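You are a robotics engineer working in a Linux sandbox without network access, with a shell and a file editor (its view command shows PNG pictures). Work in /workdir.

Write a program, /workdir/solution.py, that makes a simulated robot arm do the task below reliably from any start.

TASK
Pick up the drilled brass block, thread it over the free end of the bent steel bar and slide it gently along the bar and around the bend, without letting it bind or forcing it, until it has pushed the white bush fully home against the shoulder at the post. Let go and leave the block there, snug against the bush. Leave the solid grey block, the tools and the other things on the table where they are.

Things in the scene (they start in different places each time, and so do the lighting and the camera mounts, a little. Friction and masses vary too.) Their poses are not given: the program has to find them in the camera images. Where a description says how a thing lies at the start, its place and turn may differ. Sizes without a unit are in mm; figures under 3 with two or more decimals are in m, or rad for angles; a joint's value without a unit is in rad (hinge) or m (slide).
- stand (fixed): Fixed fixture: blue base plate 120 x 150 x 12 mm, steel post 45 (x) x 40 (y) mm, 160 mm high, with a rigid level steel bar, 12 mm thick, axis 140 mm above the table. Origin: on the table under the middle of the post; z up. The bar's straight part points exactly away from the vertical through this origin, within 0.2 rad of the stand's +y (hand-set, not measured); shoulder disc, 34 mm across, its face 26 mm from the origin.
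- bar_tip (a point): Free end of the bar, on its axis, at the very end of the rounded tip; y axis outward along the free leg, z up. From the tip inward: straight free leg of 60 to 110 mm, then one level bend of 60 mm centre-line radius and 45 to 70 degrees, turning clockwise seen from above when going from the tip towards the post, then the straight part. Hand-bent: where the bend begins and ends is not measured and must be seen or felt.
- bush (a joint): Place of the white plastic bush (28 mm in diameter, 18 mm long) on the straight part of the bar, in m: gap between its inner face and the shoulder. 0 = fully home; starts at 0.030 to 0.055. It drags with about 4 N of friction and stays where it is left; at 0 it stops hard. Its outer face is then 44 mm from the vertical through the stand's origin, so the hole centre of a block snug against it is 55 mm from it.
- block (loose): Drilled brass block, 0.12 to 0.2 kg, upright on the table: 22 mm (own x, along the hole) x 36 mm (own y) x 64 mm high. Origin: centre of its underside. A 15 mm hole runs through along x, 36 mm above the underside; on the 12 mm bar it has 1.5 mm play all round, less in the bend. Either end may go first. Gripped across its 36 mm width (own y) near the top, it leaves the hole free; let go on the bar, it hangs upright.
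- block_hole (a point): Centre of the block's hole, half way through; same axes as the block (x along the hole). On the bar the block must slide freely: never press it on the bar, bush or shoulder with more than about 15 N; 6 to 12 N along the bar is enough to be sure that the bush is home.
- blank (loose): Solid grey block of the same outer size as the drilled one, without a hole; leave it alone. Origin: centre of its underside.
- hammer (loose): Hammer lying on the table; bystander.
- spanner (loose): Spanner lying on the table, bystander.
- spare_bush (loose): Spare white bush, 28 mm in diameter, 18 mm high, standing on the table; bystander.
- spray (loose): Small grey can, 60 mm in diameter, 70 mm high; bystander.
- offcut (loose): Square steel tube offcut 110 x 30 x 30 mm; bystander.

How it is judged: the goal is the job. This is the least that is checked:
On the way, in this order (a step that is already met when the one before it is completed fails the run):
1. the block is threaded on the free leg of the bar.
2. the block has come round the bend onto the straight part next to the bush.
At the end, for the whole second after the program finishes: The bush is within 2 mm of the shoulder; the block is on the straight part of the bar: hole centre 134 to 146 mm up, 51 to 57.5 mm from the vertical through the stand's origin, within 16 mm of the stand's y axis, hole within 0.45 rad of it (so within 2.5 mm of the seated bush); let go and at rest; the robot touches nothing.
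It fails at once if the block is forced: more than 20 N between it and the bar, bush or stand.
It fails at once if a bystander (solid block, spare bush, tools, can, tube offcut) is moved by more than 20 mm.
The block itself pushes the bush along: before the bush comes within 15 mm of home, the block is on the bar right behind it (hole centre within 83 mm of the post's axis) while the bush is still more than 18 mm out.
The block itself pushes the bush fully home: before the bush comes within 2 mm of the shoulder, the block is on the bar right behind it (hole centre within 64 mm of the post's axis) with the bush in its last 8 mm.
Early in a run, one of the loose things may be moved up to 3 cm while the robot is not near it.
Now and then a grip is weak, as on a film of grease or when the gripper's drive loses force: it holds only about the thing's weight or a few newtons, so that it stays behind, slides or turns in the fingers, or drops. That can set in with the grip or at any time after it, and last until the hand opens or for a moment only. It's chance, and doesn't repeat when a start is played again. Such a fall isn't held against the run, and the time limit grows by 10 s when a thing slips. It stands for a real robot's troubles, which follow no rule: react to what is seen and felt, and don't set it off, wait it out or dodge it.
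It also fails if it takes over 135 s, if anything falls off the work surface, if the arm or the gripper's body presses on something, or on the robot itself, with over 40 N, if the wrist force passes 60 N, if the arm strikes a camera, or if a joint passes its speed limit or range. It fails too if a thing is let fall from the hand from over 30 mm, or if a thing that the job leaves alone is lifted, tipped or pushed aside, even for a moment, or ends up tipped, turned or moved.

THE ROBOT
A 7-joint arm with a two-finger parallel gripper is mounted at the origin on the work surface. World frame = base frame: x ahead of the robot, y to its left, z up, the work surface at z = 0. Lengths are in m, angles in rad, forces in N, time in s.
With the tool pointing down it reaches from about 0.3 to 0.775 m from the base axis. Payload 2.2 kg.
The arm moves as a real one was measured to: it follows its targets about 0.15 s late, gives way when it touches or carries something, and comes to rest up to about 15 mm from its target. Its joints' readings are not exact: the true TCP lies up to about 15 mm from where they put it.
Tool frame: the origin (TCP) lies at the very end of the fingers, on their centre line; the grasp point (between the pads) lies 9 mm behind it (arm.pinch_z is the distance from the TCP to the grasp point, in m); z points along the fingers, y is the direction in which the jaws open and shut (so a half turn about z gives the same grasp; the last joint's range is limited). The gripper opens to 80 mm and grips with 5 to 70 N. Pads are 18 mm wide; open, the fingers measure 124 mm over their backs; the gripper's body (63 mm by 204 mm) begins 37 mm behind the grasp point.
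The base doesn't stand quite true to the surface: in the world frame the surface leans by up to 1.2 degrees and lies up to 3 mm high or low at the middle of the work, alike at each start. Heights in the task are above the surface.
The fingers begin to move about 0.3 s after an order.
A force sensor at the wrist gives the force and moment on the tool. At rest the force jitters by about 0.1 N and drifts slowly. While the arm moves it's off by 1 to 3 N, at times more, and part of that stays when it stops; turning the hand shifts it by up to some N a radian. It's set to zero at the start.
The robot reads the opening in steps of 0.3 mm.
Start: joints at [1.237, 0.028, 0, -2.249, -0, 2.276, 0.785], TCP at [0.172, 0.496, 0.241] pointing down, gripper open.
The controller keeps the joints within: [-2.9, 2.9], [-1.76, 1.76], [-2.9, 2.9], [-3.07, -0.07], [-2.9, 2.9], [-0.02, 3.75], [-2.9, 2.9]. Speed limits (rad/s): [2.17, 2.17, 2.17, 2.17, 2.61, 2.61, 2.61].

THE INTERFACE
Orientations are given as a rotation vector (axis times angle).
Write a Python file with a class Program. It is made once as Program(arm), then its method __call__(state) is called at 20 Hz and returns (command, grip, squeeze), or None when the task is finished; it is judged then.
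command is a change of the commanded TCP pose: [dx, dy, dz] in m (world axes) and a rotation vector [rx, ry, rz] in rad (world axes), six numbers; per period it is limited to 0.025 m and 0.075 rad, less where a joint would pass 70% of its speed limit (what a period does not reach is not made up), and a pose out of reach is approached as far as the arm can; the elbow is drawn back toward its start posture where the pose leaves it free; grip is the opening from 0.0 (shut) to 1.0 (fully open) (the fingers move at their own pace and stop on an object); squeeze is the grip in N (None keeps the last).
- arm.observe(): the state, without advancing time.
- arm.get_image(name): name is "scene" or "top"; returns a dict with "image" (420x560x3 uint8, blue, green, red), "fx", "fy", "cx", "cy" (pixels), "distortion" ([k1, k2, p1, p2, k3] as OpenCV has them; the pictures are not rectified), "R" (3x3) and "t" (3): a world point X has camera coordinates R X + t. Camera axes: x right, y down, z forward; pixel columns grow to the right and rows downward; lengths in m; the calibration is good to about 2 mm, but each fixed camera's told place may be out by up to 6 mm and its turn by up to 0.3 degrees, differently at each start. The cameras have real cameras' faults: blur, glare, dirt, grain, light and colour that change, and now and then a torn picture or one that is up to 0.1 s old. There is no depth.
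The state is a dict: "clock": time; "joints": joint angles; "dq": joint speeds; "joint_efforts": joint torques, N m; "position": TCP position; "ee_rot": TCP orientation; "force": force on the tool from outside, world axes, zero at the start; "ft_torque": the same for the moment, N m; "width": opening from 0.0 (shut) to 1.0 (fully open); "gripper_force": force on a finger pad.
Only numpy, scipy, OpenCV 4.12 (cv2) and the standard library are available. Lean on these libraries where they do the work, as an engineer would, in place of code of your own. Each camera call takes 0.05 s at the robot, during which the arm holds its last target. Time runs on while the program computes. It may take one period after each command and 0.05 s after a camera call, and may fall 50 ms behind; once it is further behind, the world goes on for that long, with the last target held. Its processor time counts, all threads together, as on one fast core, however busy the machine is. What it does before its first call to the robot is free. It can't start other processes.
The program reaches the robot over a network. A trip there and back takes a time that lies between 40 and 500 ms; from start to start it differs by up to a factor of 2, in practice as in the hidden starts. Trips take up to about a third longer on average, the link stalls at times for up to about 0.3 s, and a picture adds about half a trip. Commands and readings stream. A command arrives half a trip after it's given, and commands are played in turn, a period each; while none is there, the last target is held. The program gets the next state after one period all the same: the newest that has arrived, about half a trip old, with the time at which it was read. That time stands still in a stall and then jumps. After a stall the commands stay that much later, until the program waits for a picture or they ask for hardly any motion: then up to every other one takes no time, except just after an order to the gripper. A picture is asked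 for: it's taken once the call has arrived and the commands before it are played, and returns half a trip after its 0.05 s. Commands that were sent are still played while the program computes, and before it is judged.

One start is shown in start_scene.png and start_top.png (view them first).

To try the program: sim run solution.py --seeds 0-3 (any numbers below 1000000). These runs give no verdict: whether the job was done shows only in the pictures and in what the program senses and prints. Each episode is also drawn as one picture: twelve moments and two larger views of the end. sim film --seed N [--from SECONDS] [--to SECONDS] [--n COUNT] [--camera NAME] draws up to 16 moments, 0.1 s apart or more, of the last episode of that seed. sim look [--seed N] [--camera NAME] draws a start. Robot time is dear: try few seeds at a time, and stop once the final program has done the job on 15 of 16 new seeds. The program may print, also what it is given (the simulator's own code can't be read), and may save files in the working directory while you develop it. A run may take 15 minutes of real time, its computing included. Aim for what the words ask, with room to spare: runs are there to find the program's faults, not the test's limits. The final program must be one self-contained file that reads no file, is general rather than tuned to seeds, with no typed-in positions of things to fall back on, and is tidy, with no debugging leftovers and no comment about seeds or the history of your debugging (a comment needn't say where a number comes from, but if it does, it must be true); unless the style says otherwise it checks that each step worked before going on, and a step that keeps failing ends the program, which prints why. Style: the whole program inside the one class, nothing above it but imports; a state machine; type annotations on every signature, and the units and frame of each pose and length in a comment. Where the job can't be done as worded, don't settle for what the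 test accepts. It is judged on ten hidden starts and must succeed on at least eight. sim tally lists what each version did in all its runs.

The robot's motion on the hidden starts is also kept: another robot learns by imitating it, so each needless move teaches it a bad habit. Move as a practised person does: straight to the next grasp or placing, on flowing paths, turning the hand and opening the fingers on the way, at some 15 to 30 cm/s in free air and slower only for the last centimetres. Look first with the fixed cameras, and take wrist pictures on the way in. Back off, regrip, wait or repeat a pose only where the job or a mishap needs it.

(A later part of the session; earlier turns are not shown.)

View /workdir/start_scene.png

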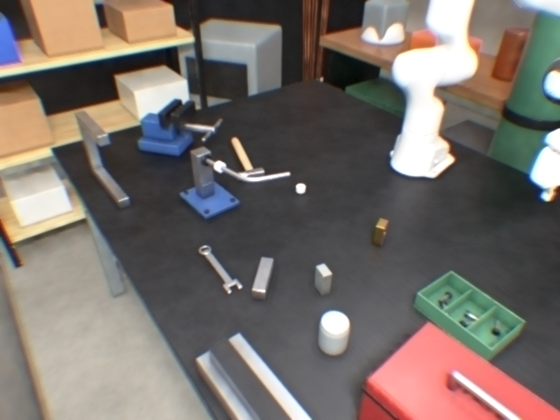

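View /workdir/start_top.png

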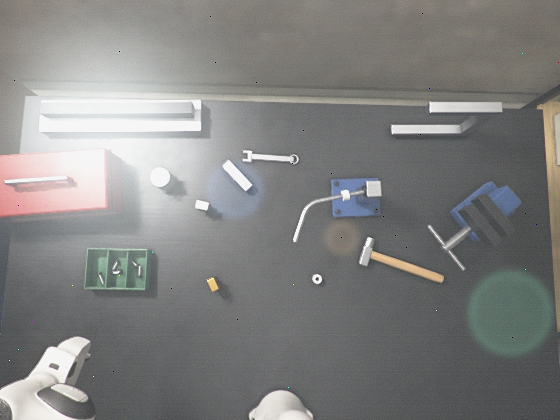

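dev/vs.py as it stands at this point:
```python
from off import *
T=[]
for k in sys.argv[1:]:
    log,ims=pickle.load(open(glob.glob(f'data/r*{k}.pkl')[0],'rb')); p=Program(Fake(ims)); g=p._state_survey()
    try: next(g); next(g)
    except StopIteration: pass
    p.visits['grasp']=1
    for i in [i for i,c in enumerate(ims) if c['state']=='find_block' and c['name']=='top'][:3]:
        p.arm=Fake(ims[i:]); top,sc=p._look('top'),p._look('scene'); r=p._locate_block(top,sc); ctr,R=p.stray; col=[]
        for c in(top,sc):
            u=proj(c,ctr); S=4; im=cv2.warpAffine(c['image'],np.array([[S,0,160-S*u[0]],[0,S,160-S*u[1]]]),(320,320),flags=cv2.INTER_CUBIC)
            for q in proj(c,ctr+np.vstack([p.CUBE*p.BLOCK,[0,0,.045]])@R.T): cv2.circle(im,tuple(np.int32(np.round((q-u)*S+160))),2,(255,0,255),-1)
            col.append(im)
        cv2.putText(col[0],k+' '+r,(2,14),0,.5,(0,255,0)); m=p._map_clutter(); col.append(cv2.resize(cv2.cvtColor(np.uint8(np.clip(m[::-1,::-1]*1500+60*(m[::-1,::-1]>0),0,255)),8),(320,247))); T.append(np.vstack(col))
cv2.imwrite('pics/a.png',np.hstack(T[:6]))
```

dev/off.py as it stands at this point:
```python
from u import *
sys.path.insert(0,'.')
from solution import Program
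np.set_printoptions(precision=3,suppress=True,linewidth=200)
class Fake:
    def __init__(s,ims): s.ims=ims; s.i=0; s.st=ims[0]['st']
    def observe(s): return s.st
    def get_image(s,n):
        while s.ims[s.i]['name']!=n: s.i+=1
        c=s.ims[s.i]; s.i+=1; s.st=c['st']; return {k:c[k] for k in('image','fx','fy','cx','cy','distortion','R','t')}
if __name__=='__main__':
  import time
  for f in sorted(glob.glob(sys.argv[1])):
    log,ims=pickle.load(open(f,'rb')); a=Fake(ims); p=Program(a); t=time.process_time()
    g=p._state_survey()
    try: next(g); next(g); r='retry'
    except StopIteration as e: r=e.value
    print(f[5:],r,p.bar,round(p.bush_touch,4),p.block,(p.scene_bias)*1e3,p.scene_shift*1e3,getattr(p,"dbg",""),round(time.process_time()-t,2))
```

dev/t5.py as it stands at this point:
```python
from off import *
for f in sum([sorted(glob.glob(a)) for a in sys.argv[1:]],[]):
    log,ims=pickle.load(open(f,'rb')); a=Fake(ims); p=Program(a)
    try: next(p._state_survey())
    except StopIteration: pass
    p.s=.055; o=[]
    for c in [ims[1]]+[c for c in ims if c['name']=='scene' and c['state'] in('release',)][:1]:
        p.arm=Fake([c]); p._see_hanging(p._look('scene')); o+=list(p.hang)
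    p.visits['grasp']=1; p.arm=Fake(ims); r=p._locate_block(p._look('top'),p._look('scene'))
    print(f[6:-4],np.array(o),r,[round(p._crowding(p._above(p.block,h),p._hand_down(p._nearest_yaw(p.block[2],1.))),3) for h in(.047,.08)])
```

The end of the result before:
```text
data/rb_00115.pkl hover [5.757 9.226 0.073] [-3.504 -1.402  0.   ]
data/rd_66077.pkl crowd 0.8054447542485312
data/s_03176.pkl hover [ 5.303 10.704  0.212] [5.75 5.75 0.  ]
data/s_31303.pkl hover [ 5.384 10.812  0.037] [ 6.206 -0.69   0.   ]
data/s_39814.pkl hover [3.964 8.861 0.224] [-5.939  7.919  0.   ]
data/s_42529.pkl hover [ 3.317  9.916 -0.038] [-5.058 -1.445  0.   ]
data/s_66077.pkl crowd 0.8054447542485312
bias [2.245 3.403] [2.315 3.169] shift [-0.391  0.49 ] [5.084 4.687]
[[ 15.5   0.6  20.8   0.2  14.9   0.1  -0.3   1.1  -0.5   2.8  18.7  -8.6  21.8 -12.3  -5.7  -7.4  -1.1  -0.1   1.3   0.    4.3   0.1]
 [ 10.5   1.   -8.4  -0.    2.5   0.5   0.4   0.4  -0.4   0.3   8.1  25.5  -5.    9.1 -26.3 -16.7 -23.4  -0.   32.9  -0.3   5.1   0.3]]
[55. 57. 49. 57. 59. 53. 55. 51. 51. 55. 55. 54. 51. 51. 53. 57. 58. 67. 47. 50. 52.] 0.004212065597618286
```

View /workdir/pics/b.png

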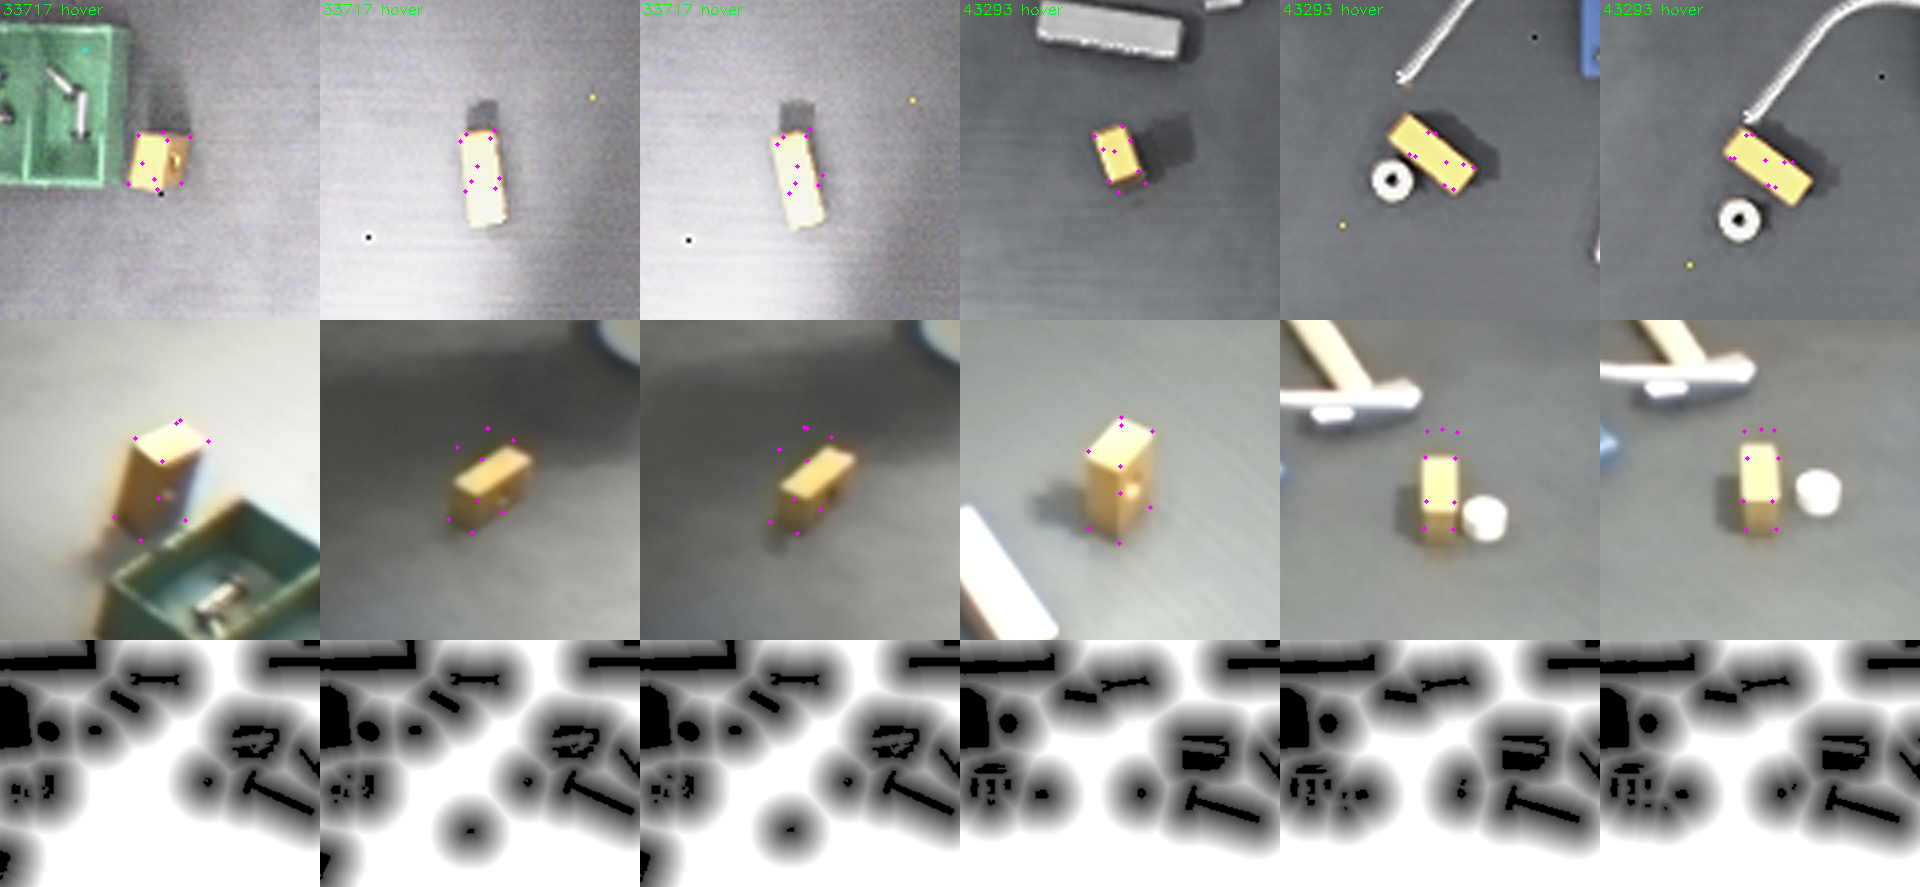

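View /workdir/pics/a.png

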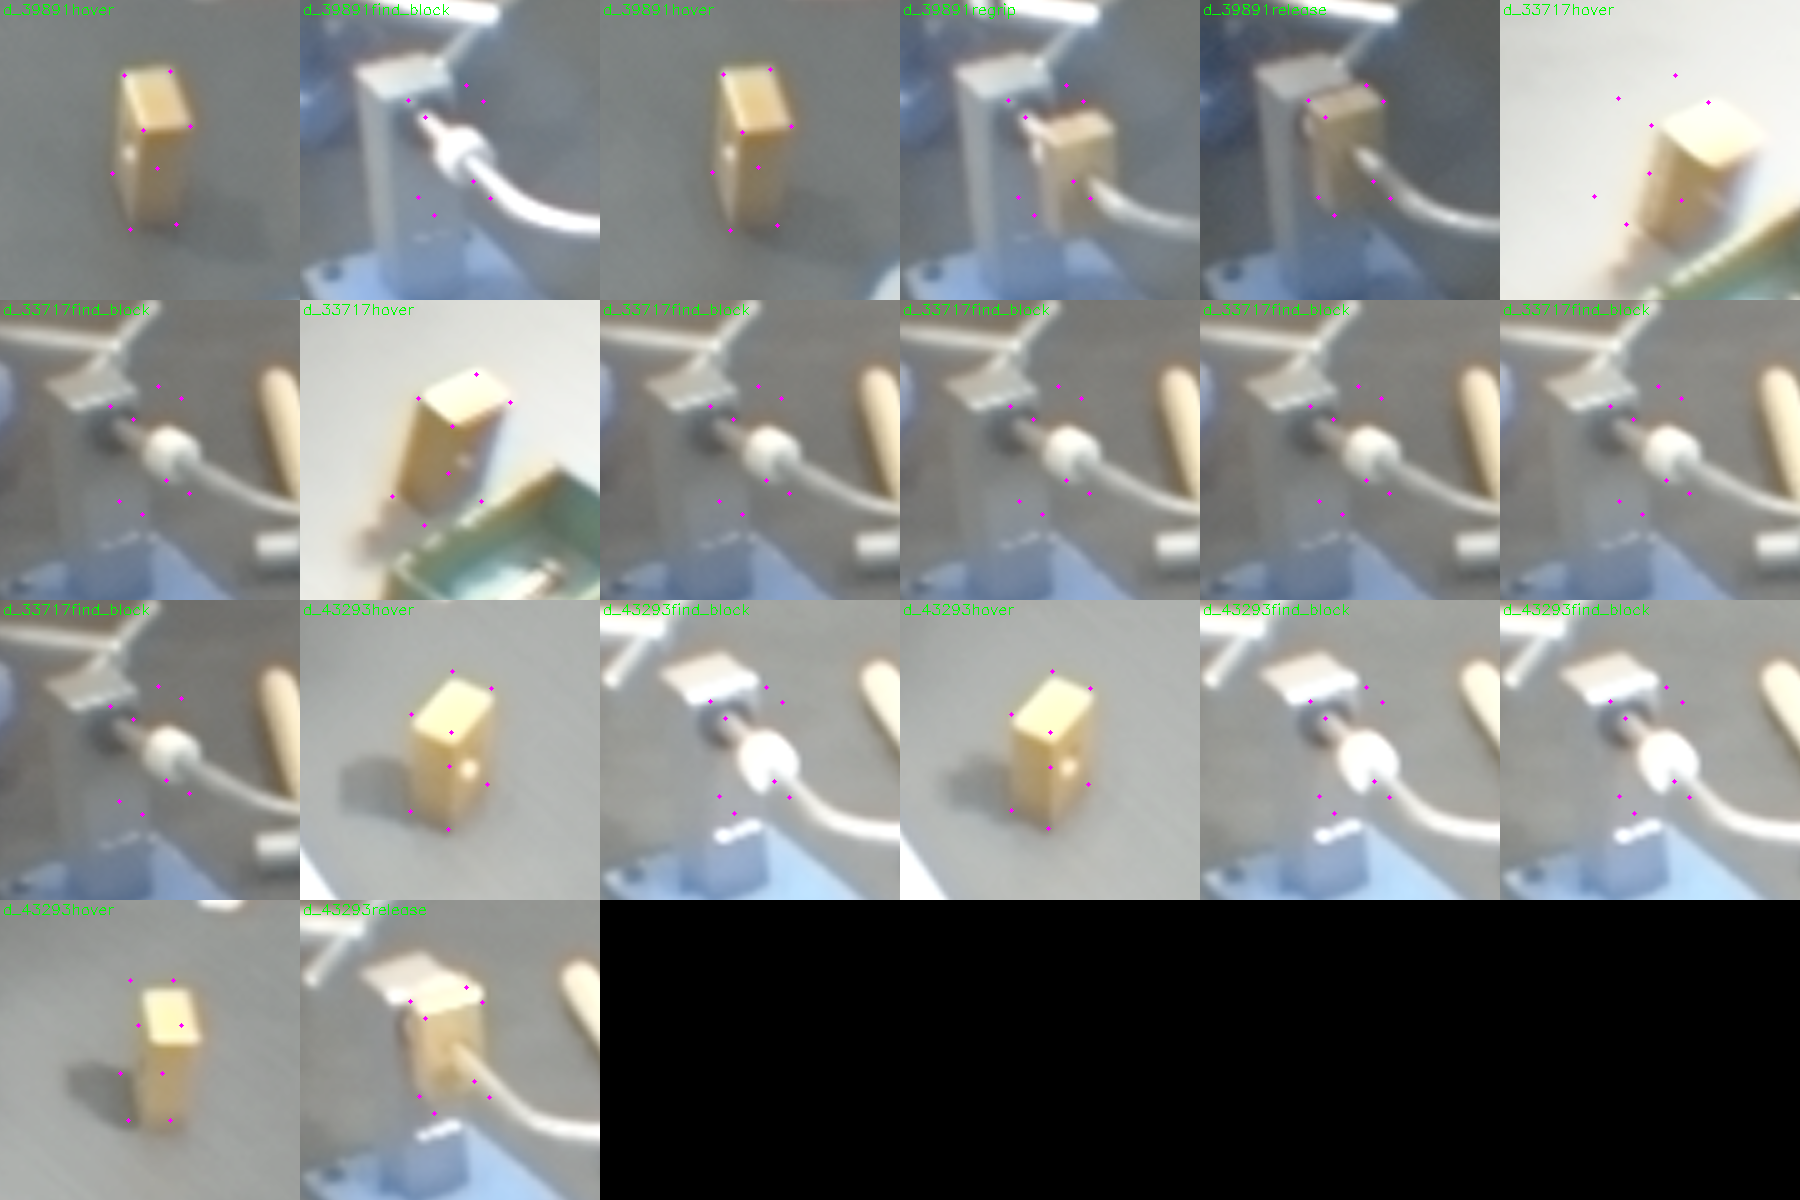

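```bash
cd /workdir; sed -i "s/p.visits\['grasp'\]=1/p.attitudes=[0,1,2]/" dev/vs.py dev/t5.py; python3 dev/vs.py 33717 43293; cat > dev/t4.py <<'E'
from off import *
from scipy.ndimage import map_coordinates as mc
import itertools
D=[]
for f in sorted(glob.glob('data/r*.pkl')):
    log,ims=pickle.load(open(f,'rb')); a=Fake(ims); p=Program(a); g=p._state_survey()
    try: next(g); next(g)
    except StopIteration: pass
    for c in [c for c in ims if c['name']=='scene' and c['state'] in('release',)][:1]:
        p.arm=Fake([c]); sc=p._look('scene'); S=np.arange(.04,.11,.001); o=[]
        Y=np.sqrt(cv2.GaussianBlur(sc['yellow'],(0,0),1.).clip(0)+3); G=np.sqrt(cv2.GaussianBlur(sc['grey'],(0,0),.6)+5)
        for s in S:
            pt,h=p._bar_path(p.bar,s); C=p._project(sc,pt-.0055*p.up+(p.level*Ro.from_euler('z',h)).apply(p.CUBE*p.BLOCK))
            H=cv2.convexHull(np.float32(C))[:,0]; r=[]
            for poly,L,gap in((H,Y,2),(H,G,1),(C[[1,3,7,5]],G,1)):
                E=np.roll(poly,-1,0)-poly; w=np.linalg.norm(E,axis=1); n=E[:,::-1]*[1,-1]/w[:,None]; P=poly[:,None]+np.linspace(.1,.9,6)[:,None]*E[:,None]
                d=mc(L,(P-gap*n[:,None]).T[::-1],order=1)-mc(L,(P+gap*n[:,None]).T[::-1],order=1)
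                r.append((np.sign(d)*np.sqrt(np.abs(d))).mean(0)@w/w.sum() if L is Y else np.sqrt(np.abs(d.mean(0)))@w/w.sum())
            o.append(r)
        D.append(o)
D=np.array(D)
for w in([1,0,0],[1,1,0],[1,0,1],[1,1,1],[1,2,0],[1,2,1],[1,.5,.5],[1,3,1.5]):
    e=S[(D@w).argmax(1)]*1e3; print(w,e.round().astype(int),e.mean().round(1),e.std().round(1))
E
python3 dev/t4.py
```

View /workdir/pics/a.png

```text
 17.6 s, survey: the block has toppled
 29.9 s, survey: the block has toppled
 29.6 s, survey: the block has toppled
 41.9 s, survey: the block has toppled
[1, 0, 0] [55 57 49 57 59 53 55 51 51 55 55 54 51 51 53 57 58 67 47 50 52] 54.1 4.2
[1, 1, 0] [55 53 53 52 57 55 53 54 57 50 57 51 56 56 59 55 54 63 51 50 56] 54.6 3.1
[1, 0, 1] [59 64 58 63 66 60 57 57 60 63 60 62 60 59 61 55 64 67 55 52 58] 60.0 3.7
[1, 1, 1] [58 52 56 50 65 59 56 56 60 62 58 62 58 58 61 53 64 65 55 51 58] 58.0 4.2
[1, 2, 0] [55 53 53 51 57 55 53 55 57 49 57 51 56 57 59 53 54 63 52 50 56] 54.6 3.2
[1, 2, 1] [57 52 56 50 65 58 56 55 59 49 58 62 58 58 61 53 64 64 54 51 58] 57.0 4.5
[1, 0.5, 0.5] [57 52 46 51 65 58 56 56 59 61 58 60 58 58 61 55 63 65 54 51 57] 57.2 4.6
[1, 3, 1.5] [57 52 56 50 65 58 56 56 60 49 58 62 58 58 61 53 64 64 54 51 58] 57.1 4.5
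```

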